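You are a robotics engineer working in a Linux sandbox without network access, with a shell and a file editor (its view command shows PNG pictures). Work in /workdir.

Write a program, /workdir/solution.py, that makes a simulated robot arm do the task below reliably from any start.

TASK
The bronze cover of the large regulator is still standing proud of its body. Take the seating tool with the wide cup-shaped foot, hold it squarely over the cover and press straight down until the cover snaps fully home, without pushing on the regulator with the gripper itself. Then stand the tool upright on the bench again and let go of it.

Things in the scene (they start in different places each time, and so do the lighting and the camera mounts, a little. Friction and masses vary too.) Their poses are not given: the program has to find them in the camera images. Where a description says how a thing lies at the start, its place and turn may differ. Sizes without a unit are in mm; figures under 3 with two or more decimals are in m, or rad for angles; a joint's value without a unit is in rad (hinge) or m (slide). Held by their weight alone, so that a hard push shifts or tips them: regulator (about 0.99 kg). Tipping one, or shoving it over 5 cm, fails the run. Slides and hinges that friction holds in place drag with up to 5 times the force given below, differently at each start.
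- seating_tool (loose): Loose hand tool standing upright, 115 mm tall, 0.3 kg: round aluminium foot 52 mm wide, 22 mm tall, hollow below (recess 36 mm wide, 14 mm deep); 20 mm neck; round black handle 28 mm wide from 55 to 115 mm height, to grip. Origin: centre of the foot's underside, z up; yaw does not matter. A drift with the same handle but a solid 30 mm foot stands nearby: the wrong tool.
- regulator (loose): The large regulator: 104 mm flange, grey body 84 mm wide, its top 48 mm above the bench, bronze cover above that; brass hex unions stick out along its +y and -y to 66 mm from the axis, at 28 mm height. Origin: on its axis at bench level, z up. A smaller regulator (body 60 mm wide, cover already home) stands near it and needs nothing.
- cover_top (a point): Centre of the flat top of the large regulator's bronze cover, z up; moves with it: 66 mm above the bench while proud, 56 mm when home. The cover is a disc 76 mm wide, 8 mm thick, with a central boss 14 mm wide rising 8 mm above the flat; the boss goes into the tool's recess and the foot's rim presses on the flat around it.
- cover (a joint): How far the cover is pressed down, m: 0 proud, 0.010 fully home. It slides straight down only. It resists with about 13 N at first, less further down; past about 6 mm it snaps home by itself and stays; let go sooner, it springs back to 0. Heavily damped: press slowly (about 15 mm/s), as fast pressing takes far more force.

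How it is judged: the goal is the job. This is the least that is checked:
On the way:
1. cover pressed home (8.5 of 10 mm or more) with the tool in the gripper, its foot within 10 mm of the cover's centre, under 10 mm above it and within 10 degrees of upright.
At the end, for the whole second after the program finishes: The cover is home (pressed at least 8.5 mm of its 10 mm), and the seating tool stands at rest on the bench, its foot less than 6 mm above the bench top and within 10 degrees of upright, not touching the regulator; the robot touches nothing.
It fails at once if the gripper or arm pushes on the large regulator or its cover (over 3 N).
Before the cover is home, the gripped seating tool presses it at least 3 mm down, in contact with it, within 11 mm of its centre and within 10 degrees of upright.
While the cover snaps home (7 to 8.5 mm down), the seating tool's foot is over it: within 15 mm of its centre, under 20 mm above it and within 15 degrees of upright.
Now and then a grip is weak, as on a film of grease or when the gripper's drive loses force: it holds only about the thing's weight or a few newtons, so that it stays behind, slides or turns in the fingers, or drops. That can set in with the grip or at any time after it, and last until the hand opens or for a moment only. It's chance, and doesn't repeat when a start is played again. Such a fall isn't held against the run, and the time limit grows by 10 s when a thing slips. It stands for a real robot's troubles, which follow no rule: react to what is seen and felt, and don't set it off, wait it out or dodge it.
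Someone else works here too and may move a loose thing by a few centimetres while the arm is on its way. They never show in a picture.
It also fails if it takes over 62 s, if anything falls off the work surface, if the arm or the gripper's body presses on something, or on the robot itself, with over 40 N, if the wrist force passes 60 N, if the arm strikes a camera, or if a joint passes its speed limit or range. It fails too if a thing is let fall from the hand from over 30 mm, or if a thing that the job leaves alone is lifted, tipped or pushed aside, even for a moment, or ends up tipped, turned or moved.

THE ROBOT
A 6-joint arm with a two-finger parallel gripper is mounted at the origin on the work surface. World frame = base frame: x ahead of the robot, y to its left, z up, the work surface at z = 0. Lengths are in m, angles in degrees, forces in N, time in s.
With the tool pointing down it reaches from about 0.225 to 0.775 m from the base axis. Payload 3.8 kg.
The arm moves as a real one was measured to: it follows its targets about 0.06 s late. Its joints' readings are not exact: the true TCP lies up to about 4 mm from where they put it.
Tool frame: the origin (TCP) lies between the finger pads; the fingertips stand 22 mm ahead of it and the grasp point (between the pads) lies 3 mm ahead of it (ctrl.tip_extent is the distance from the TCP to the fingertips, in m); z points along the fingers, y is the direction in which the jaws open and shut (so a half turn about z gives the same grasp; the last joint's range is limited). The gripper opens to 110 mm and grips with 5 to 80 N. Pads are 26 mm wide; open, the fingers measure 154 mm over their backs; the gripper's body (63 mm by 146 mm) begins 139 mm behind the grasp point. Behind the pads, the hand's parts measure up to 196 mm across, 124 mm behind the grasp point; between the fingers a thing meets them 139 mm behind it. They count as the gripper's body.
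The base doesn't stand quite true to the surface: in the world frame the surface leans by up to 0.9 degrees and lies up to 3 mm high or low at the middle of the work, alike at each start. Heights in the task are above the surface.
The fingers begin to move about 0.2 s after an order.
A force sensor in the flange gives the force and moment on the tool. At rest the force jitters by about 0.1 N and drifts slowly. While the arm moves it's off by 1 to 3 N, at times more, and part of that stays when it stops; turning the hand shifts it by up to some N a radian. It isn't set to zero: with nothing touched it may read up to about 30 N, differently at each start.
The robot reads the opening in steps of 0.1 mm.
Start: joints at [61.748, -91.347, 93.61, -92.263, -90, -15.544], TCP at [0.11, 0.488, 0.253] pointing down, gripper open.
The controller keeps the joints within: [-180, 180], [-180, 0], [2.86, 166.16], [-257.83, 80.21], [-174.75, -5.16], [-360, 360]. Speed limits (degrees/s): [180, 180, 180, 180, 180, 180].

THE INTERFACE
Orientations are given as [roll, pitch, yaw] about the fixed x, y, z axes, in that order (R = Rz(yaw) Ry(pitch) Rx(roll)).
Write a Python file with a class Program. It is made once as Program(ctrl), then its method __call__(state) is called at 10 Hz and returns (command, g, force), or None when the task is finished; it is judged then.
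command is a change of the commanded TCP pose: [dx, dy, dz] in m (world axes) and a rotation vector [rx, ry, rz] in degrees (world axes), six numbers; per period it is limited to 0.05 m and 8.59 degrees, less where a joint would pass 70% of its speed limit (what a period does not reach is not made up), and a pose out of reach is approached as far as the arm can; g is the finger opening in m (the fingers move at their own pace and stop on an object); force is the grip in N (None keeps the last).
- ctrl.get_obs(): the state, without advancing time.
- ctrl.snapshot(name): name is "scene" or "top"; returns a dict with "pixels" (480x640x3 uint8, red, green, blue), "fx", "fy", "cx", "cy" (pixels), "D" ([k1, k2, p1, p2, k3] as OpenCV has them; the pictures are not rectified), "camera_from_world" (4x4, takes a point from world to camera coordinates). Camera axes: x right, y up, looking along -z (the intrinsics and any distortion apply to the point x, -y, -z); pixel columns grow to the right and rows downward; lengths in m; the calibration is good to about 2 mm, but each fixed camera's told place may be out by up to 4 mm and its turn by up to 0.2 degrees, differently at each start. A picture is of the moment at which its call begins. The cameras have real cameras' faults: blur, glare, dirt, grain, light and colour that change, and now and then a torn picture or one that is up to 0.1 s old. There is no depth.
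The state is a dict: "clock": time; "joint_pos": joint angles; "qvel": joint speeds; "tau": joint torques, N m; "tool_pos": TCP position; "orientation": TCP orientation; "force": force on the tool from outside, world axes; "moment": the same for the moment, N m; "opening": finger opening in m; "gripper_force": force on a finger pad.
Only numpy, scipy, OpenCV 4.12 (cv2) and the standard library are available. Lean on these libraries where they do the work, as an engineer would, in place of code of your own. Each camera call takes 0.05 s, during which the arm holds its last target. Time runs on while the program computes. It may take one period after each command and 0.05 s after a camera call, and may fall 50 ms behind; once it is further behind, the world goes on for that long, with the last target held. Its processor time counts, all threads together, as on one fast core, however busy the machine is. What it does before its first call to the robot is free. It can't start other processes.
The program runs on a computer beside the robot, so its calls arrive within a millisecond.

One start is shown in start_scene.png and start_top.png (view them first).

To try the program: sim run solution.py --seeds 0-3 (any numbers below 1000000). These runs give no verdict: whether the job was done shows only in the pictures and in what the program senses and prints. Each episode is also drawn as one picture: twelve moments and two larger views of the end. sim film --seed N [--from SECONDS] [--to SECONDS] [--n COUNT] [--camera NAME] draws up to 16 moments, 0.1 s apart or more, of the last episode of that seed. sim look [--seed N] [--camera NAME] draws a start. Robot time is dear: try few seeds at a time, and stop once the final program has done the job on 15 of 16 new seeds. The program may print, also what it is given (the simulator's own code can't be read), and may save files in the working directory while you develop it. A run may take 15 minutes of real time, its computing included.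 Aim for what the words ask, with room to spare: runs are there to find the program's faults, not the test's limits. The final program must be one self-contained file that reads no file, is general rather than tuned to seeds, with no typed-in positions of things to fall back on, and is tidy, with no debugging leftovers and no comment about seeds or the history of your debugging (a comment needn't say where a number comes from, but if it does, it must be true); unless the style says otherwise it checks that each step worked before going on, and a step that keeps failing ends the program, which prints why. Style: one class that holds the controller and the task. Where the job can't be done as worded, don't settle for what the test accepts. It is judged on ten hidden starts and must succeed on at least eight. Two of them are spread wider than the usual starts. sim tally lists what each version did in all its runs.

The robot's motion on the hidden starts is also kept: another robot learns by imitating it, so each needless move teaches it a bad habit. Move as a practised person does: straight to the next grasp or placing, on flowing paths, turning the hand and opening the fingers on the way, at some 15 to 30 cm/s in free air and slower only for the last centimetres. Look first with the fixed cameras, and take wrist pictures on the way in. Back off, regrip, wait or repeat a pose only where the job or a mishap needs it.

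View /workdir/start_scene.png

View /workdir/start_top.png

```bash
cd /workdir; ls -la; sim --help; sim run --help; sim look --help; sim film --help; nproc; python3 -V
```

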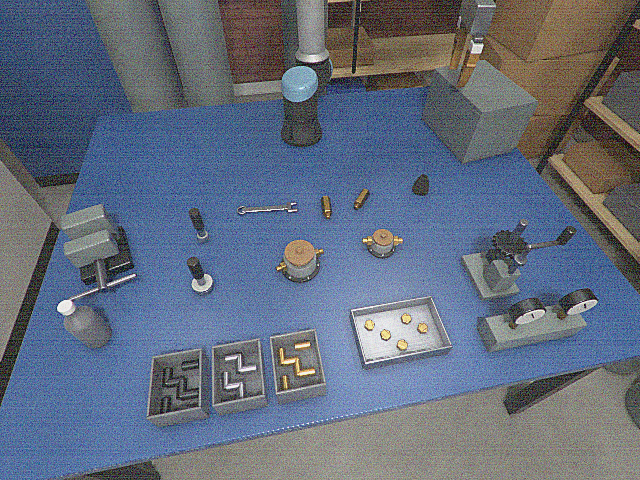

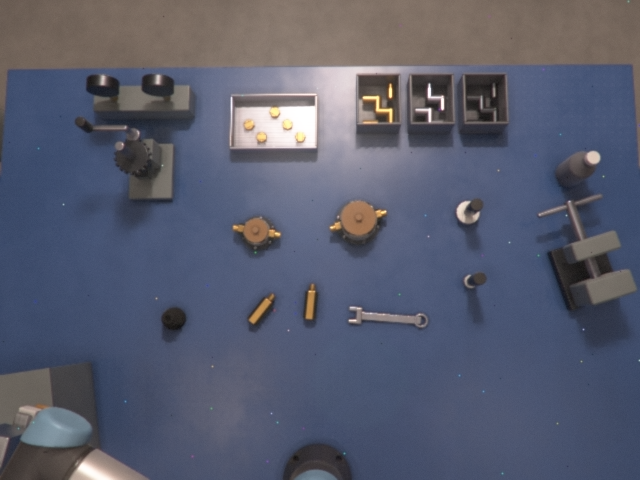

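```text
total 1124
drwxr-xr-x  3 agent agent   4096 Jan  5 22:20 .
drwxr-xr-x 23 root  root    4096 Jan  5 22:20 ..
drwxr-xr-x  2 agent agent   4096 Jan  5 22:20 pics
-rw-r--r--  1 agent agent 782613 Jan  1  1970 start_scene.png
-rw-r--r--  1 agent agent 349082 Jan  1  1970 start_top.png
usage: sim [-h] {run,look,film,tally} ...

positional arguments:
  {run,look,film,tally}

options:
  -h, --help            show this help message and exit
usage: sim run [-h] [--seeds SEEDS] [--film] program

positional arguments:
  program

options:
  -h, --help     show this help message and exit
  --seeds SEEDS
  --film
usage: sim look [-h] [--seed SEED] [--camera CAMERA]

options:
  -h, --help       show this help message and exit
  --seed SEED
  --camera CAMERA
usage: sim film [-h] [--seed SEED] [--from START] [--to STOP] [--n N]
                [--camera CAMERA]

options:
  -h, --help       show this help message and exit
  --seed SEED
  --from START
  --to STOP
  --n N
  --camera CAMERA
4
Python 3.13.15
```

```bash
cd /workdir; for s in 1 2 3; do sim look --seed $s; done; sim look --seed 4 --camera top; ls -la pics; sim tally
```

```text
picture: /workdir/pics/look_1.png
picture: /workdir/pics/look_2.png
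picture: /workdir/pics/look_3.png
picture: /workdir/pics/look_4.png
total 1876
drwxr-xr-x 2 agent agent   4096 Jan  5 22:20 .
drwxr-xr-x 3 agent agent   4096 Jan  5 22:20 ..
-rw-r--r-- 1 agent agent 527036 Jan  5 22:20 look_1.png
-rw-r--r-- 1 agent agent 516320 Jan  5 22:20 look_2.png
-rw-r--r-- 1 agent agent 511955 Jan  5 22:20 look_3.png
-rw-r--r-- 1 agent agent 350724 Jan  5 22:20 look_4.png
no runs yet
```

View /workdir/pics/look_1.png

View /workdir/pics/look_4.png

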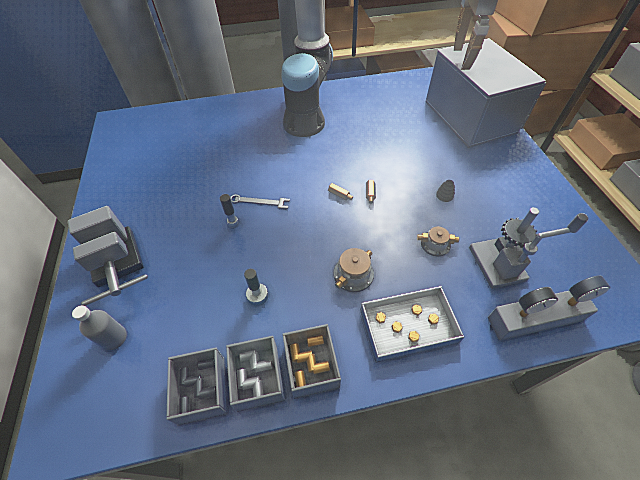

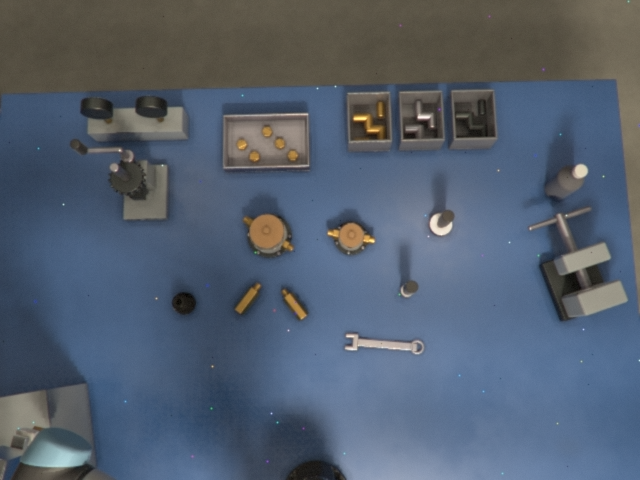

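```bash
cd /workdir; mkdir -p data; cat > cap.py <<'E'
import numpy as np, pickle, time
class Program:
    def __init__(s, ctrl): s.c=ctrl
    def __call__(s, st):
        d={'st':st,'top':[],'scene':[]}
        for i in range(3):
            for n in ('top','scene'): d[n].append(s.c.snapshot(n))
        pickle.dump(d,open('data/cap_%d.pkl'%(time.time_ns()//1000),'wb'))
        np.set_printoptions(precision=4,suppress=True)
        print(st, s.c.tip_extent, [a for a in dir(s.c) if a[0]!='_'])
        for n in ('top','scene'):
            p=d[n][0]; print(n,{k:v for k,v in p.items() if k not in('pixels','camera_from_world')}, np.linalg.inv(p['camera_from_world'])[:3,3])
        return None
E
time sim run cap.py --seeds 0-7; ls data pics
```

```text
seed 0: ran (1.6 s)
  peaks (forces smoothed over 0.04 s; joint_speed as a share of its limit): {'wrist_N': 0.03, 'joint_speed': 0.0}
  printed:
    {'clock': 0.0, 'joint_pos': array([ 61.7461, -91.3478,  93.6133, -92.2629, -90.0002, -15.5482]), 'qvel': array([ 0.098 , -0.0396, -0.1799, -0.0691, -0.1255, -0.0252]), 'tau': array([ -0.3102, -22.6099, -24.6185,  -2.8692,  -0.0045,   0.0056]), 'tool_pos': array([0.11  , 0.4877, 0.2531]), 'orientation': array([ 179.9995,   -0.0025, -102.7057]), 'force': array([  9.5489,  18.4822, -30.9659]), 'moment': array([ 0.774 , -0.0693,  0.1983]), 'gripper_force': 0.0, 'opening': 0.11055799999999999} 0.022 ['PlanningError', 'get_obs', 'snapshot', 'tip_extent']
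    top {'fx': 608.8, 'fy': 608.8, 'cx': 334.7, 'cy': 249.9, 'D': array([-0.0148,  0.    ,  0.    ,  0.    ,  0.    ])} [ 0.3287 -0.0325  1.3899]
    scene {'fx': 366.73, 'fy': 366.79, 'cx': 320.78, 'cy': 231.74, 'D': array([-0.0328,  0.0366, -0.0002,  0.    , -0.0126])} [ 1.1073 -0.1726  0.8205]
seed 1: ran (1.6 s)
  peaks (forces smoothed over 0.04 s; joint_speed as a share of its limit): {'wrist_N': 0.03, 'joint_speed': 0.0}
  printed:
    {'clock': 0.0, 'joint_pos': array([ 61.7481, -91.3457,  93.6105, -92.265 , -89.9995, -15.5434]), 'qvel': array([-0.0157,  0.0406, -0.1556, -0.0075,  0.1911,  0.1183]), 'tau': array([ -0.3071, -22.6283, -24.6115,  -2.8671,   0.011 ,   0.0131]), 'tool_pos': array([0.11  , 0.4878, 0.2531]), 'orientation': array([ 179.9996,    0.0003, -102.7085]), 'force': array([  2.788 , -17.5275,  -7.9825]), 'moment': array([ 0.0341, -0.0749,  0.1908]), 'gripper_force': 0.0, 'opening': 0.11055799999999999} 0.022 ['PlanningError', 'get_obs', 'snapshot', 'tip_extent']
    top {'fx': 608.8, 'fy': 608.8, 'cx': 334.7, 'cy': 249.9, 'D': array([-0.0148,  0.    ,  0.    ,  0.    ,  0.    ])} [ 0.3304 -0.0127  1.3732]
    scene {'fx': 366.73, 'fy': 366.79, 'cx': 320.78, 'cy': 231.74, 'D': array([-0.0328,  0.0366, -0.0002,  0.    , -0.0126])} [ 1.0906 -0.1524  0.8228]
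seed 2: ran (1.6 s)
  peaks (forces smoothed over 0.04 s; joint_speed as a share of its limit): {'wrist_N': 0.03, 'joint_speed': 0.0}
  printed:
    {'clock': 0.0, 'joint_pos': array([ 61.7509, -91.3457,  93.6112, -92.2629, -90.0016, -15.5421]), 'qvel': array([-0.0363, -0.0621,  0.0895,  0.0587,  0.1114, -0.1462]), 'tau': array([ -0.3101, -22.6407, -24.619 ,  -2.8695,  -0.0032,  -0.0101]), 'tool_pos': array([0.11  , 0.4877, 0.2531]), 'orientation': array([-179.9992,   -0.0029, -102.7071]), 'force': array([ -0.7128,  -6.7548, -26.5496]), 'moment': array([-0.0778, -0.388 ,  0.1022]), 'gripper_force': 0.0, 'opening': 0.11055799999999999} 0.022 ['PlanningError', 'get_obs', 'snapshot', 'tip_extent']
    top {'fx': 608.8, 'fy': 608.8, 'cx': 334.7, 'cy': 249.9, 'D': array([-0.0148,  0.    ,  0.    ,  0.    ,  0.    ])} [ 0.3264 -0.0404  1.3725]
    scene {'fx': 366.73, 'fy': 366.79, 'cx': 320.78, 'cy': 231.74, 'D': array([-0.0328,  0.0366, -0.0002,  0.    , -0.0126])} [ 1.0804 -0.148   0.817 ]
seed 3: ran (1.6 s)
  peaks (forces smoothed over 0.04 s; joint_speed as a share of its limit): {'wrist_N': 0.03, 'joint_speed': 0.0}
  printed:
    {'clock': 0.0, 'joint_pos': array([ 61.7488, -91.3457,  93.6098, -92.2629, -89.9968, -15.5441]), 'qvel': array([-0.0634,  0.0938,  0.0029,  0.0915, -0.0208, -0.1076]), 'tau': array([ -0.3219, -22.6614, -24.6222,  -2.8537,   0.0034,  -0.002 ]), 'tool_pos': array([0.11  , 0.4878, 0.2531]), 'orientation': array([ 179.9966,   -0.0003, -102.7071]), 'force': array([ 8.6957, -0.0786,  0.7269]), 'moment': array([-0.014 , -0.1075,  0.0704]), 'gripper_force': 0.0, 'opening': 0.11055799999999999} 0.022 ['PlanningError', 'get_obs', 'snapshot', 'tip_extent']
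    top {'fx': 608.8, 'fy': 608.8, 'cx': 334.7, 'cy': 249.9, 'D': array([-0.0148,  0.    ,  0.    ,  0.    ,  0.    ])} [ 0.3559 -0.0438  1.4056]
    scene {'fx': 366.73, 'fy': 366.79, 'cx': 320.78, 'cy': 231.74, 'D': array([-0.0328,  0.0366, -0.0002,  0.    , -0.0126])} [ 1.0968 -0.1487  0.8174]
seed 4: ran (1.6 s)
  peaks (forces smoothed over 0.04 s; joint_speed as a share of its limit): {'wrist_N': 0.03, 'joint_speed': 0.0}
  printed:
    {'clock': 0.0, 'joint_pos': array([ 61.7488, -91.3457,  93.6112, -92.2616, -89.9995, -15.5448]), 'qvel': array([-0.0022,  0.0506, -0.0619, -0.0741, -0.0642,  0.0139]), 'tau': array([ -0.3126, -22.6516, -24.6222,  -2.8639,  -0.0157,  -0.0077]), 'tool_pos': array([0.11  , 0.4877, 0.2531]), 'orientation': array([ 179.9985,   -0.0036, -102.7064]), 'force': array([-21.5921,  -1.7662,  -6.5541]), 'moment': array([-0.1232,  0.6241,  0.2533]), 'gripper_force': 0.0, 'opening': 0.11055799999999999} 0.022 ['PlanningError', 'get_obs', 'snapshot', 'tip_extent']
    top {'fx': 608.8, 'fy': 608.8, 'cx': 334.7, 'cy': 249.9, 'D': array([-0.0148,  0.    ,  0.    ,  0.    ,  0.    ])} [ 0.3469 -0.0414  1.398 ]
    scene {'fx': 366.73, 'fy': 366.79, 'cx': 320.78, 'cy': 231.74, 'D': array([-0.0328,  0.0366, -0.0002,  0.    , -0.0126])} [ 1.1204 -0.1575  0.8098]
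seed 5: ran (1.6 s)
  peaks (forces smoothed over 0.04 s; joint_speed as a share of its limit): {'wrist_N': 0.03, 'joint_speed': 0.0}
  printed:
    {'clock': 0.0, 'joint_pos': array([ 61.7488, -91.3478,  93.6105, -92.2664, -89.9988, -15.5469]), 'qvel': array([ 0.0605,  0.1853, -0.0954, -0.1475,  0.0624, -0.0278]), 'tau': array([ -0.3112, -22.6773, -24.6363,  -2.8575,  -0.0195,   0.0065]), 'tool_pos': array([0.11  , 0.4878, 0.2531]), 'orientation': array([ 179.9999,    0.0038, -102.7043]), 'force': array([  4.2831, -21.7583,  -4.235 ]), 'moment': array([-1.4124, -0.1075, -0.886 ]), 'gripper_force': 0.0, 'opening': 0.11055799999999999} 0.022 ['PlanningError', 'get_obs', 'snapshot', 'tip_extent']
    top {'fx': 608.8, 'fy': 608.8, 'cx': 334.7, 'cy': 249.9, 'D': array([-0.0148,  0.    ,  0.    ,  0.    ,  0.    ])} [ 0.3335 -0.0327  1.4051]
    scene {'fx': 366.73, 'fy': 366.79, 'cx': 320.78, 'cy': 231.74, 'D': array([-0.0328,  0.0366, -0.0002,  0.    , -0.0126])} [ 1.1185 -0.1527  0.8176]
seed 6: ran (1.6 s)
  peaks (forces smoothed over 0.04 s; joint_speed as a share of its limit): {'wrist_N': 0.03, 'joint_speed': 0.0}
  printed:
    {'clock': 0.0, 'joint_pos': array([ 61.7461, -91.3478,  93.6105, -92.2643, -90.0023, -15.5421]), 'qvel': array([-0.0732,  0.1535, -0.003 , -0.0871, -0.041 ,  0.0262]), 'tau': array([ -0.3169, -22.653 , -24.6199,  -2.8508,   0.0102,   0.0063]), 'tool_pos': array([0.11  , 0.4877, 0.2531]), 'orientation': array([-179.9974,    0.0009, -102.7119]), 'force': array([-9.701 , 24.5542,  2.744 ]), 'moment': array([ 0.7985,  0.3377, -0.2667]), 'gripper_force': 0.0, 'opening': 0.11055799999999999} 0.022 ['PlanningError', 'get_obs', 'snapshot', 'tip_extent']
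    top {'fx': 608.8, 'fy': 608.8, 'cx': 334.7, 'cy': 249.9, 'D': array([-0.0148,  0.    ,  0.    ,  0.    ,  0.    ])} [ 0.3259 -0.0286  1.3704]
    scene {'fx': 366.73, 'fy': 366.79, 'cx': 320.78, 'cy': 231.74, 'D': array([-0.0328,  0.0366, -0.0002,  0.    , -0.0126])} [ 1.1089 -0.1463  0.8255]
seed 7: ran (1.6 s)
  peaks (forces smoothed over 0.04 s; joint_speed as a share of its limit): {'wrist_N': 0.03, 'joint_speed': 0.0}
  printed:
    {'clock': 0.0, 'joint_pos': array([ 61.7467, -91.3457,  93.6098, -92.2671, -89.9988, -15.5462]), 'qvel': array([-0.0498,  0.0179, -0.0065,  0.0142,  0.1481, -0.1203]), 'tau': array([ -0.3129, -22.6372, -24.6313,  -2.8374,  -0.0139,  -0.0195]), 'tool_pos': array([0.11  , 0.4878, 0.2531]), 'orientation': array([ 179.9997,    0.0032, -102.7071]), 'force': array([  5.1523, -17.2524,   1.9257]), 'moment': array([-0.4109, -0.1334, -0.0517]), 'gripper_force': 0.0, 'opening': 0.11055799999999999} 0.022 ['PlanningError', 'get_obs', 'snapshot', 'tip_extent']
    top {'fx': 608.8, 'fy': 608.8, 'cx': 334.7, 'cy': 249.9, 'D': array([-0.0148,  0.    ,  0.    ,  0.    ,  0.    ])} [ 0.3158 -0.0324  1.3815]
    scene {'fx': 366.73, 'fy': 366.79, 'cx': 320.78, 'cy': 231.74, 'D': array([-0.0328,  0.0366, -0.0002,  0.    , -0.0126])} [ 1.0828 -0.168   0.7971]
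8 run
data:
cap_1799187666536404.pkl
cap_1799187666651004.pkl
cap_1799187667268876.pkl
cap_1799187668085146.pkl
cap_1799187671445586.pkl
cap_1799187672300779.pkl
cap_1799187672900975.pkl
cap_1799187673558523.pkl

pics:
look_1.png
look_2.png
look_3.png
look_4.png

real	0m11.875s
user	0m0.022s
sys	0m0.009s
```

```bash
cd /workdir; cat > v.py <<'E'
import pickle,glob,numpy as np,cv2,os
X=[0.3287,0.3304,0.3264,0.3559,0.3469,0.3335,0.3259,0.3158]
for f in glob.glob('data/cap_*'):
    d=pickle.load(open(f,'rb')); x=np.linalg.inv(d['top'][0]['camera_from_world'])[0,3]
    os.rename(f,'data/s%d.pkl'%np.argmin(abs(np.array(X)-x)))
D=[pickle.load(open('data/s%d.pkl'%i,'rb')) for i in range(8)]
for n,(x0,y0,x1,y1) in (('top',(140,130,560,370)),('scene',(130,150,490,340))):
    ims=[cv2.resize(d[n][0]['pixels'][y0:y1,x0:x1,::-1],None,fx=2,fy=2,interpolation=cv2.INTER_CUBIC) for d in D]
    cv2.imwrite('pics/m_%s.png'%n,np.vstack([np.hstack(ims[i:i+2]) for i in range(0,8,2)]))
E
python3 v.py
```

View /workdir/pics/m_top.png

View /workdir/pics/m_scene.png

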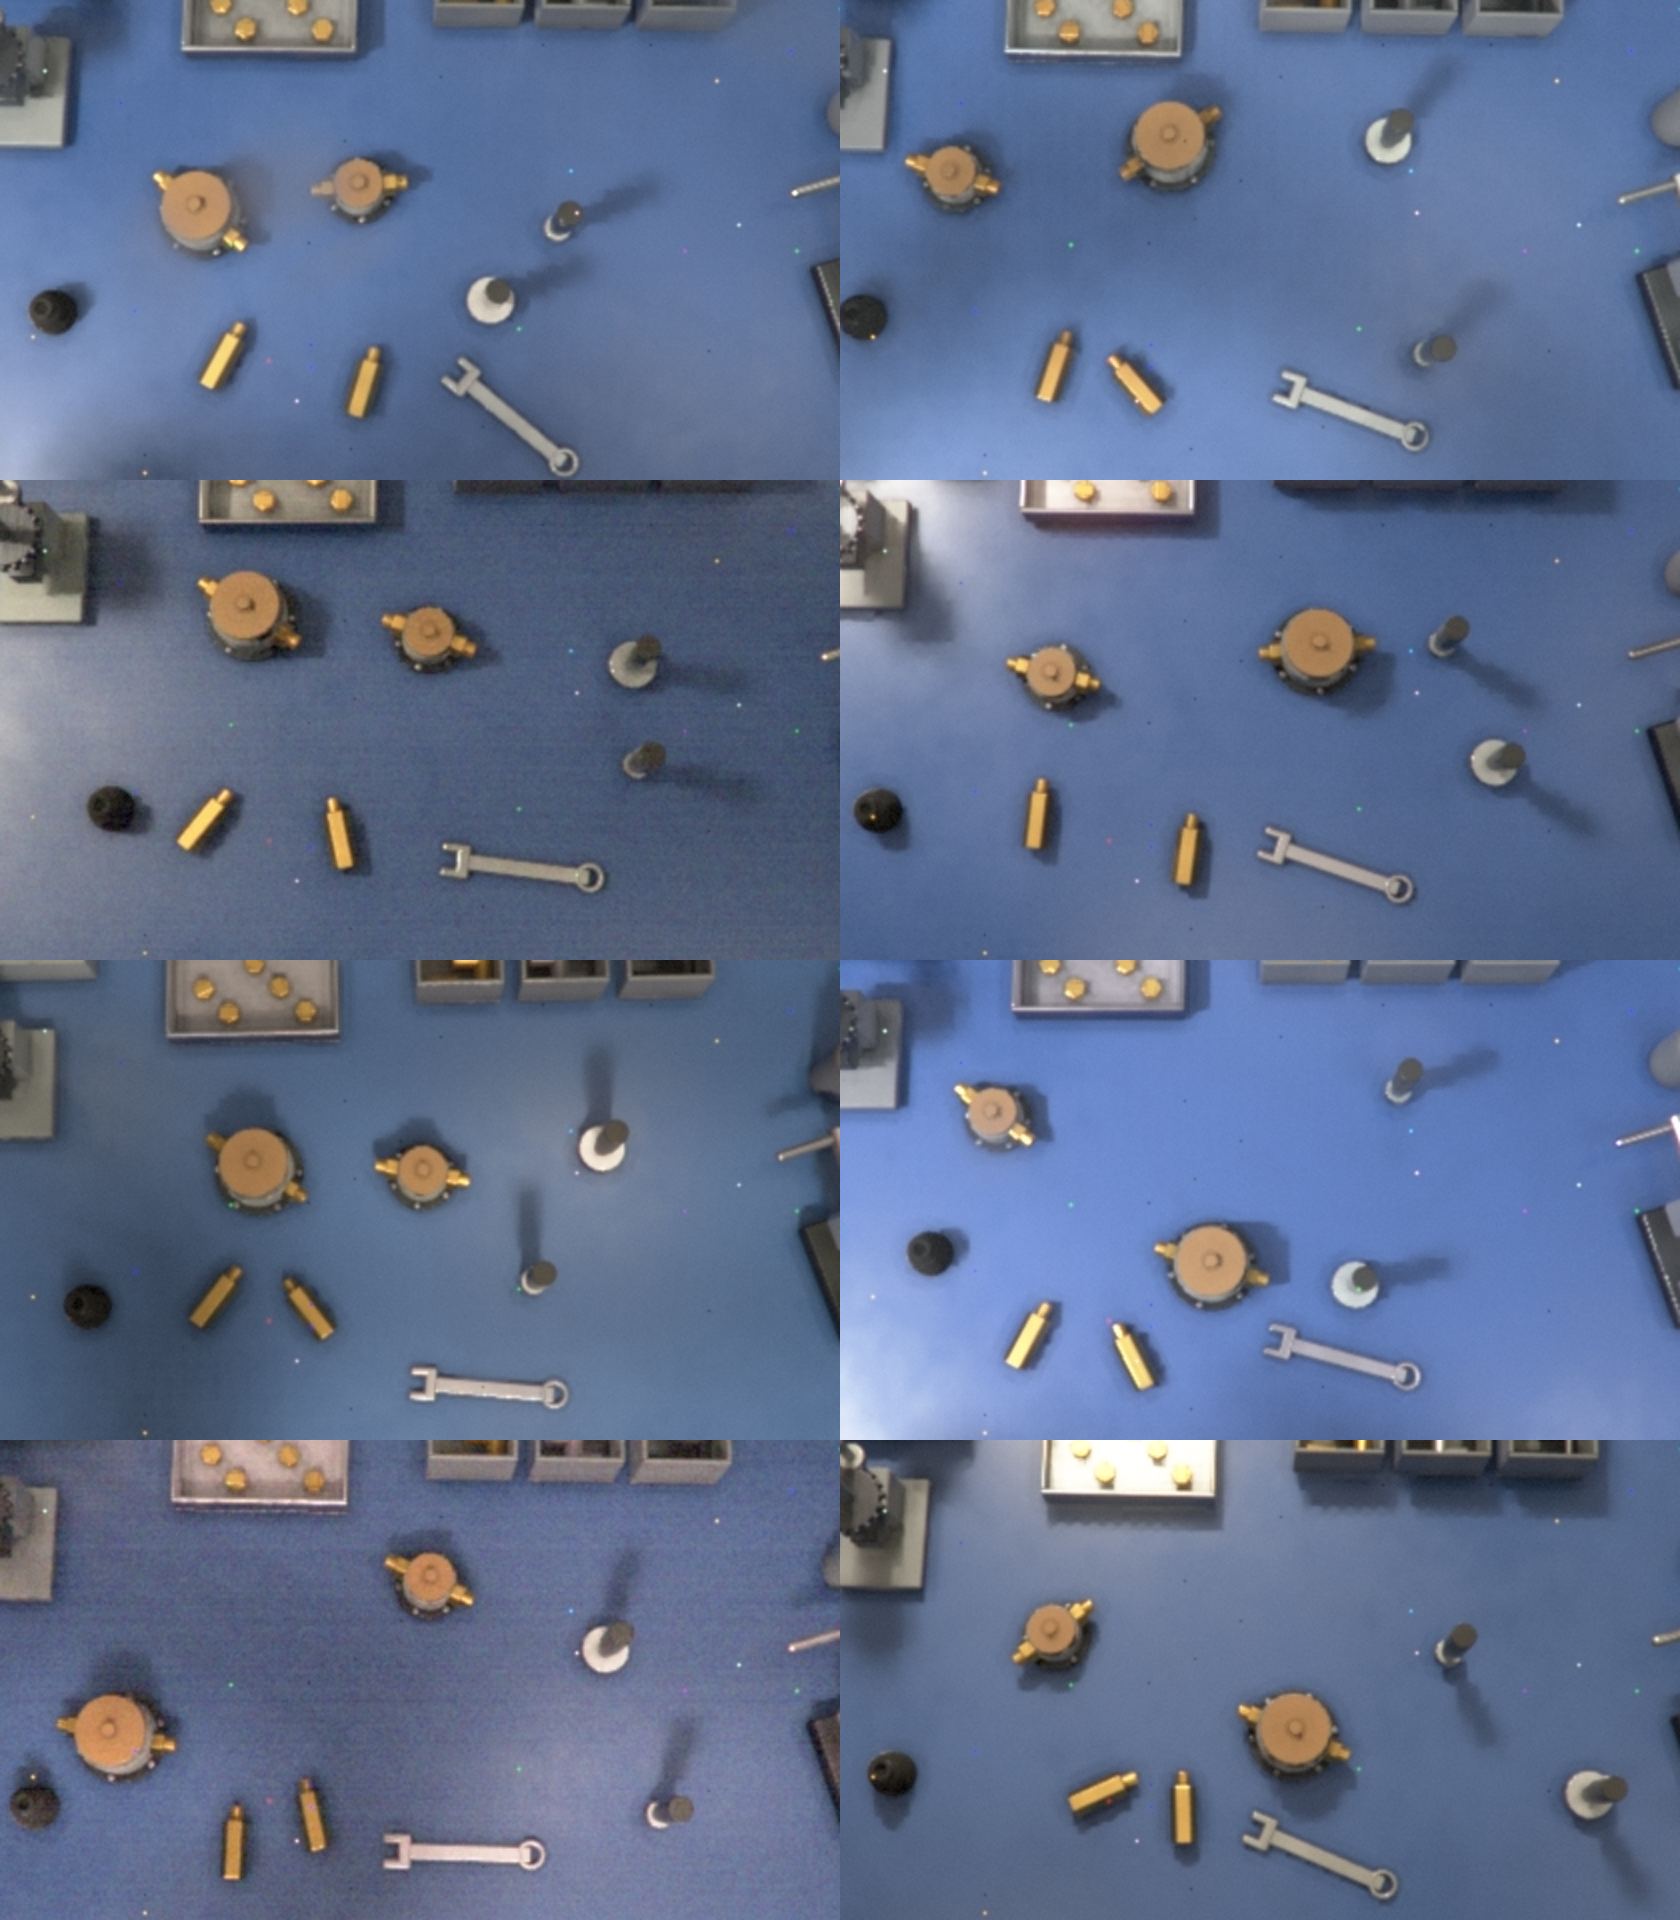

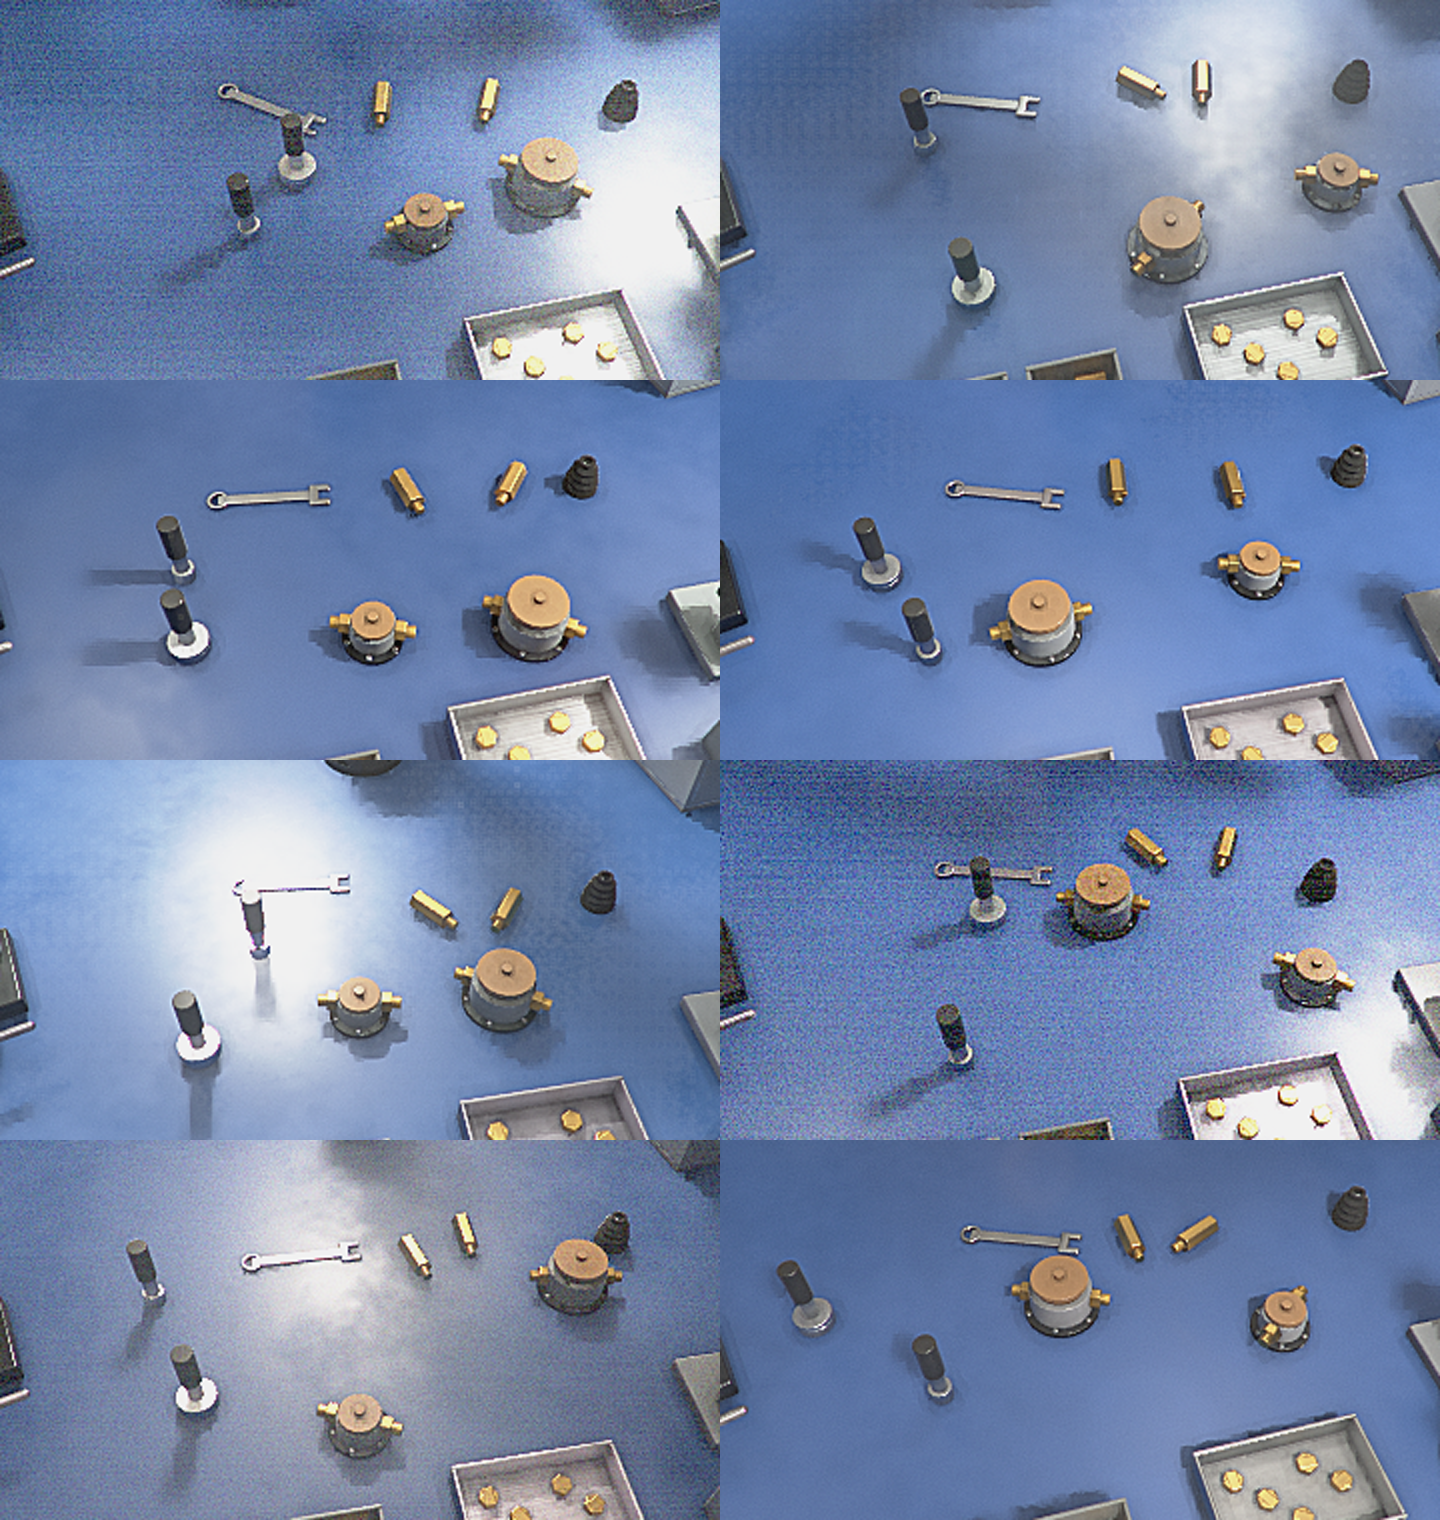

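```bash
cd /workdir; cat > v.py <<'E'
import pickle,numpy as np,cv2
d=pickle.load(open('data/s3.pkl','rb'))
a=np.mean([p['pixels'] for p in d['scene']],0).astype(np.uint8)[210:290,185:325,::-1]
b=np.mean([p['pixels'] for p in d['top']],0).astype(np.uint8)[185:295,345:485,::-1]
cv2.imwrite('pics/z.png',cv2.resize(np.vstack([a,b]),None,fx=8,fy=8,interpolation=cv2.INTER_CUBIC))
E
python3 v.py
```

View /workdir/pics/z.png

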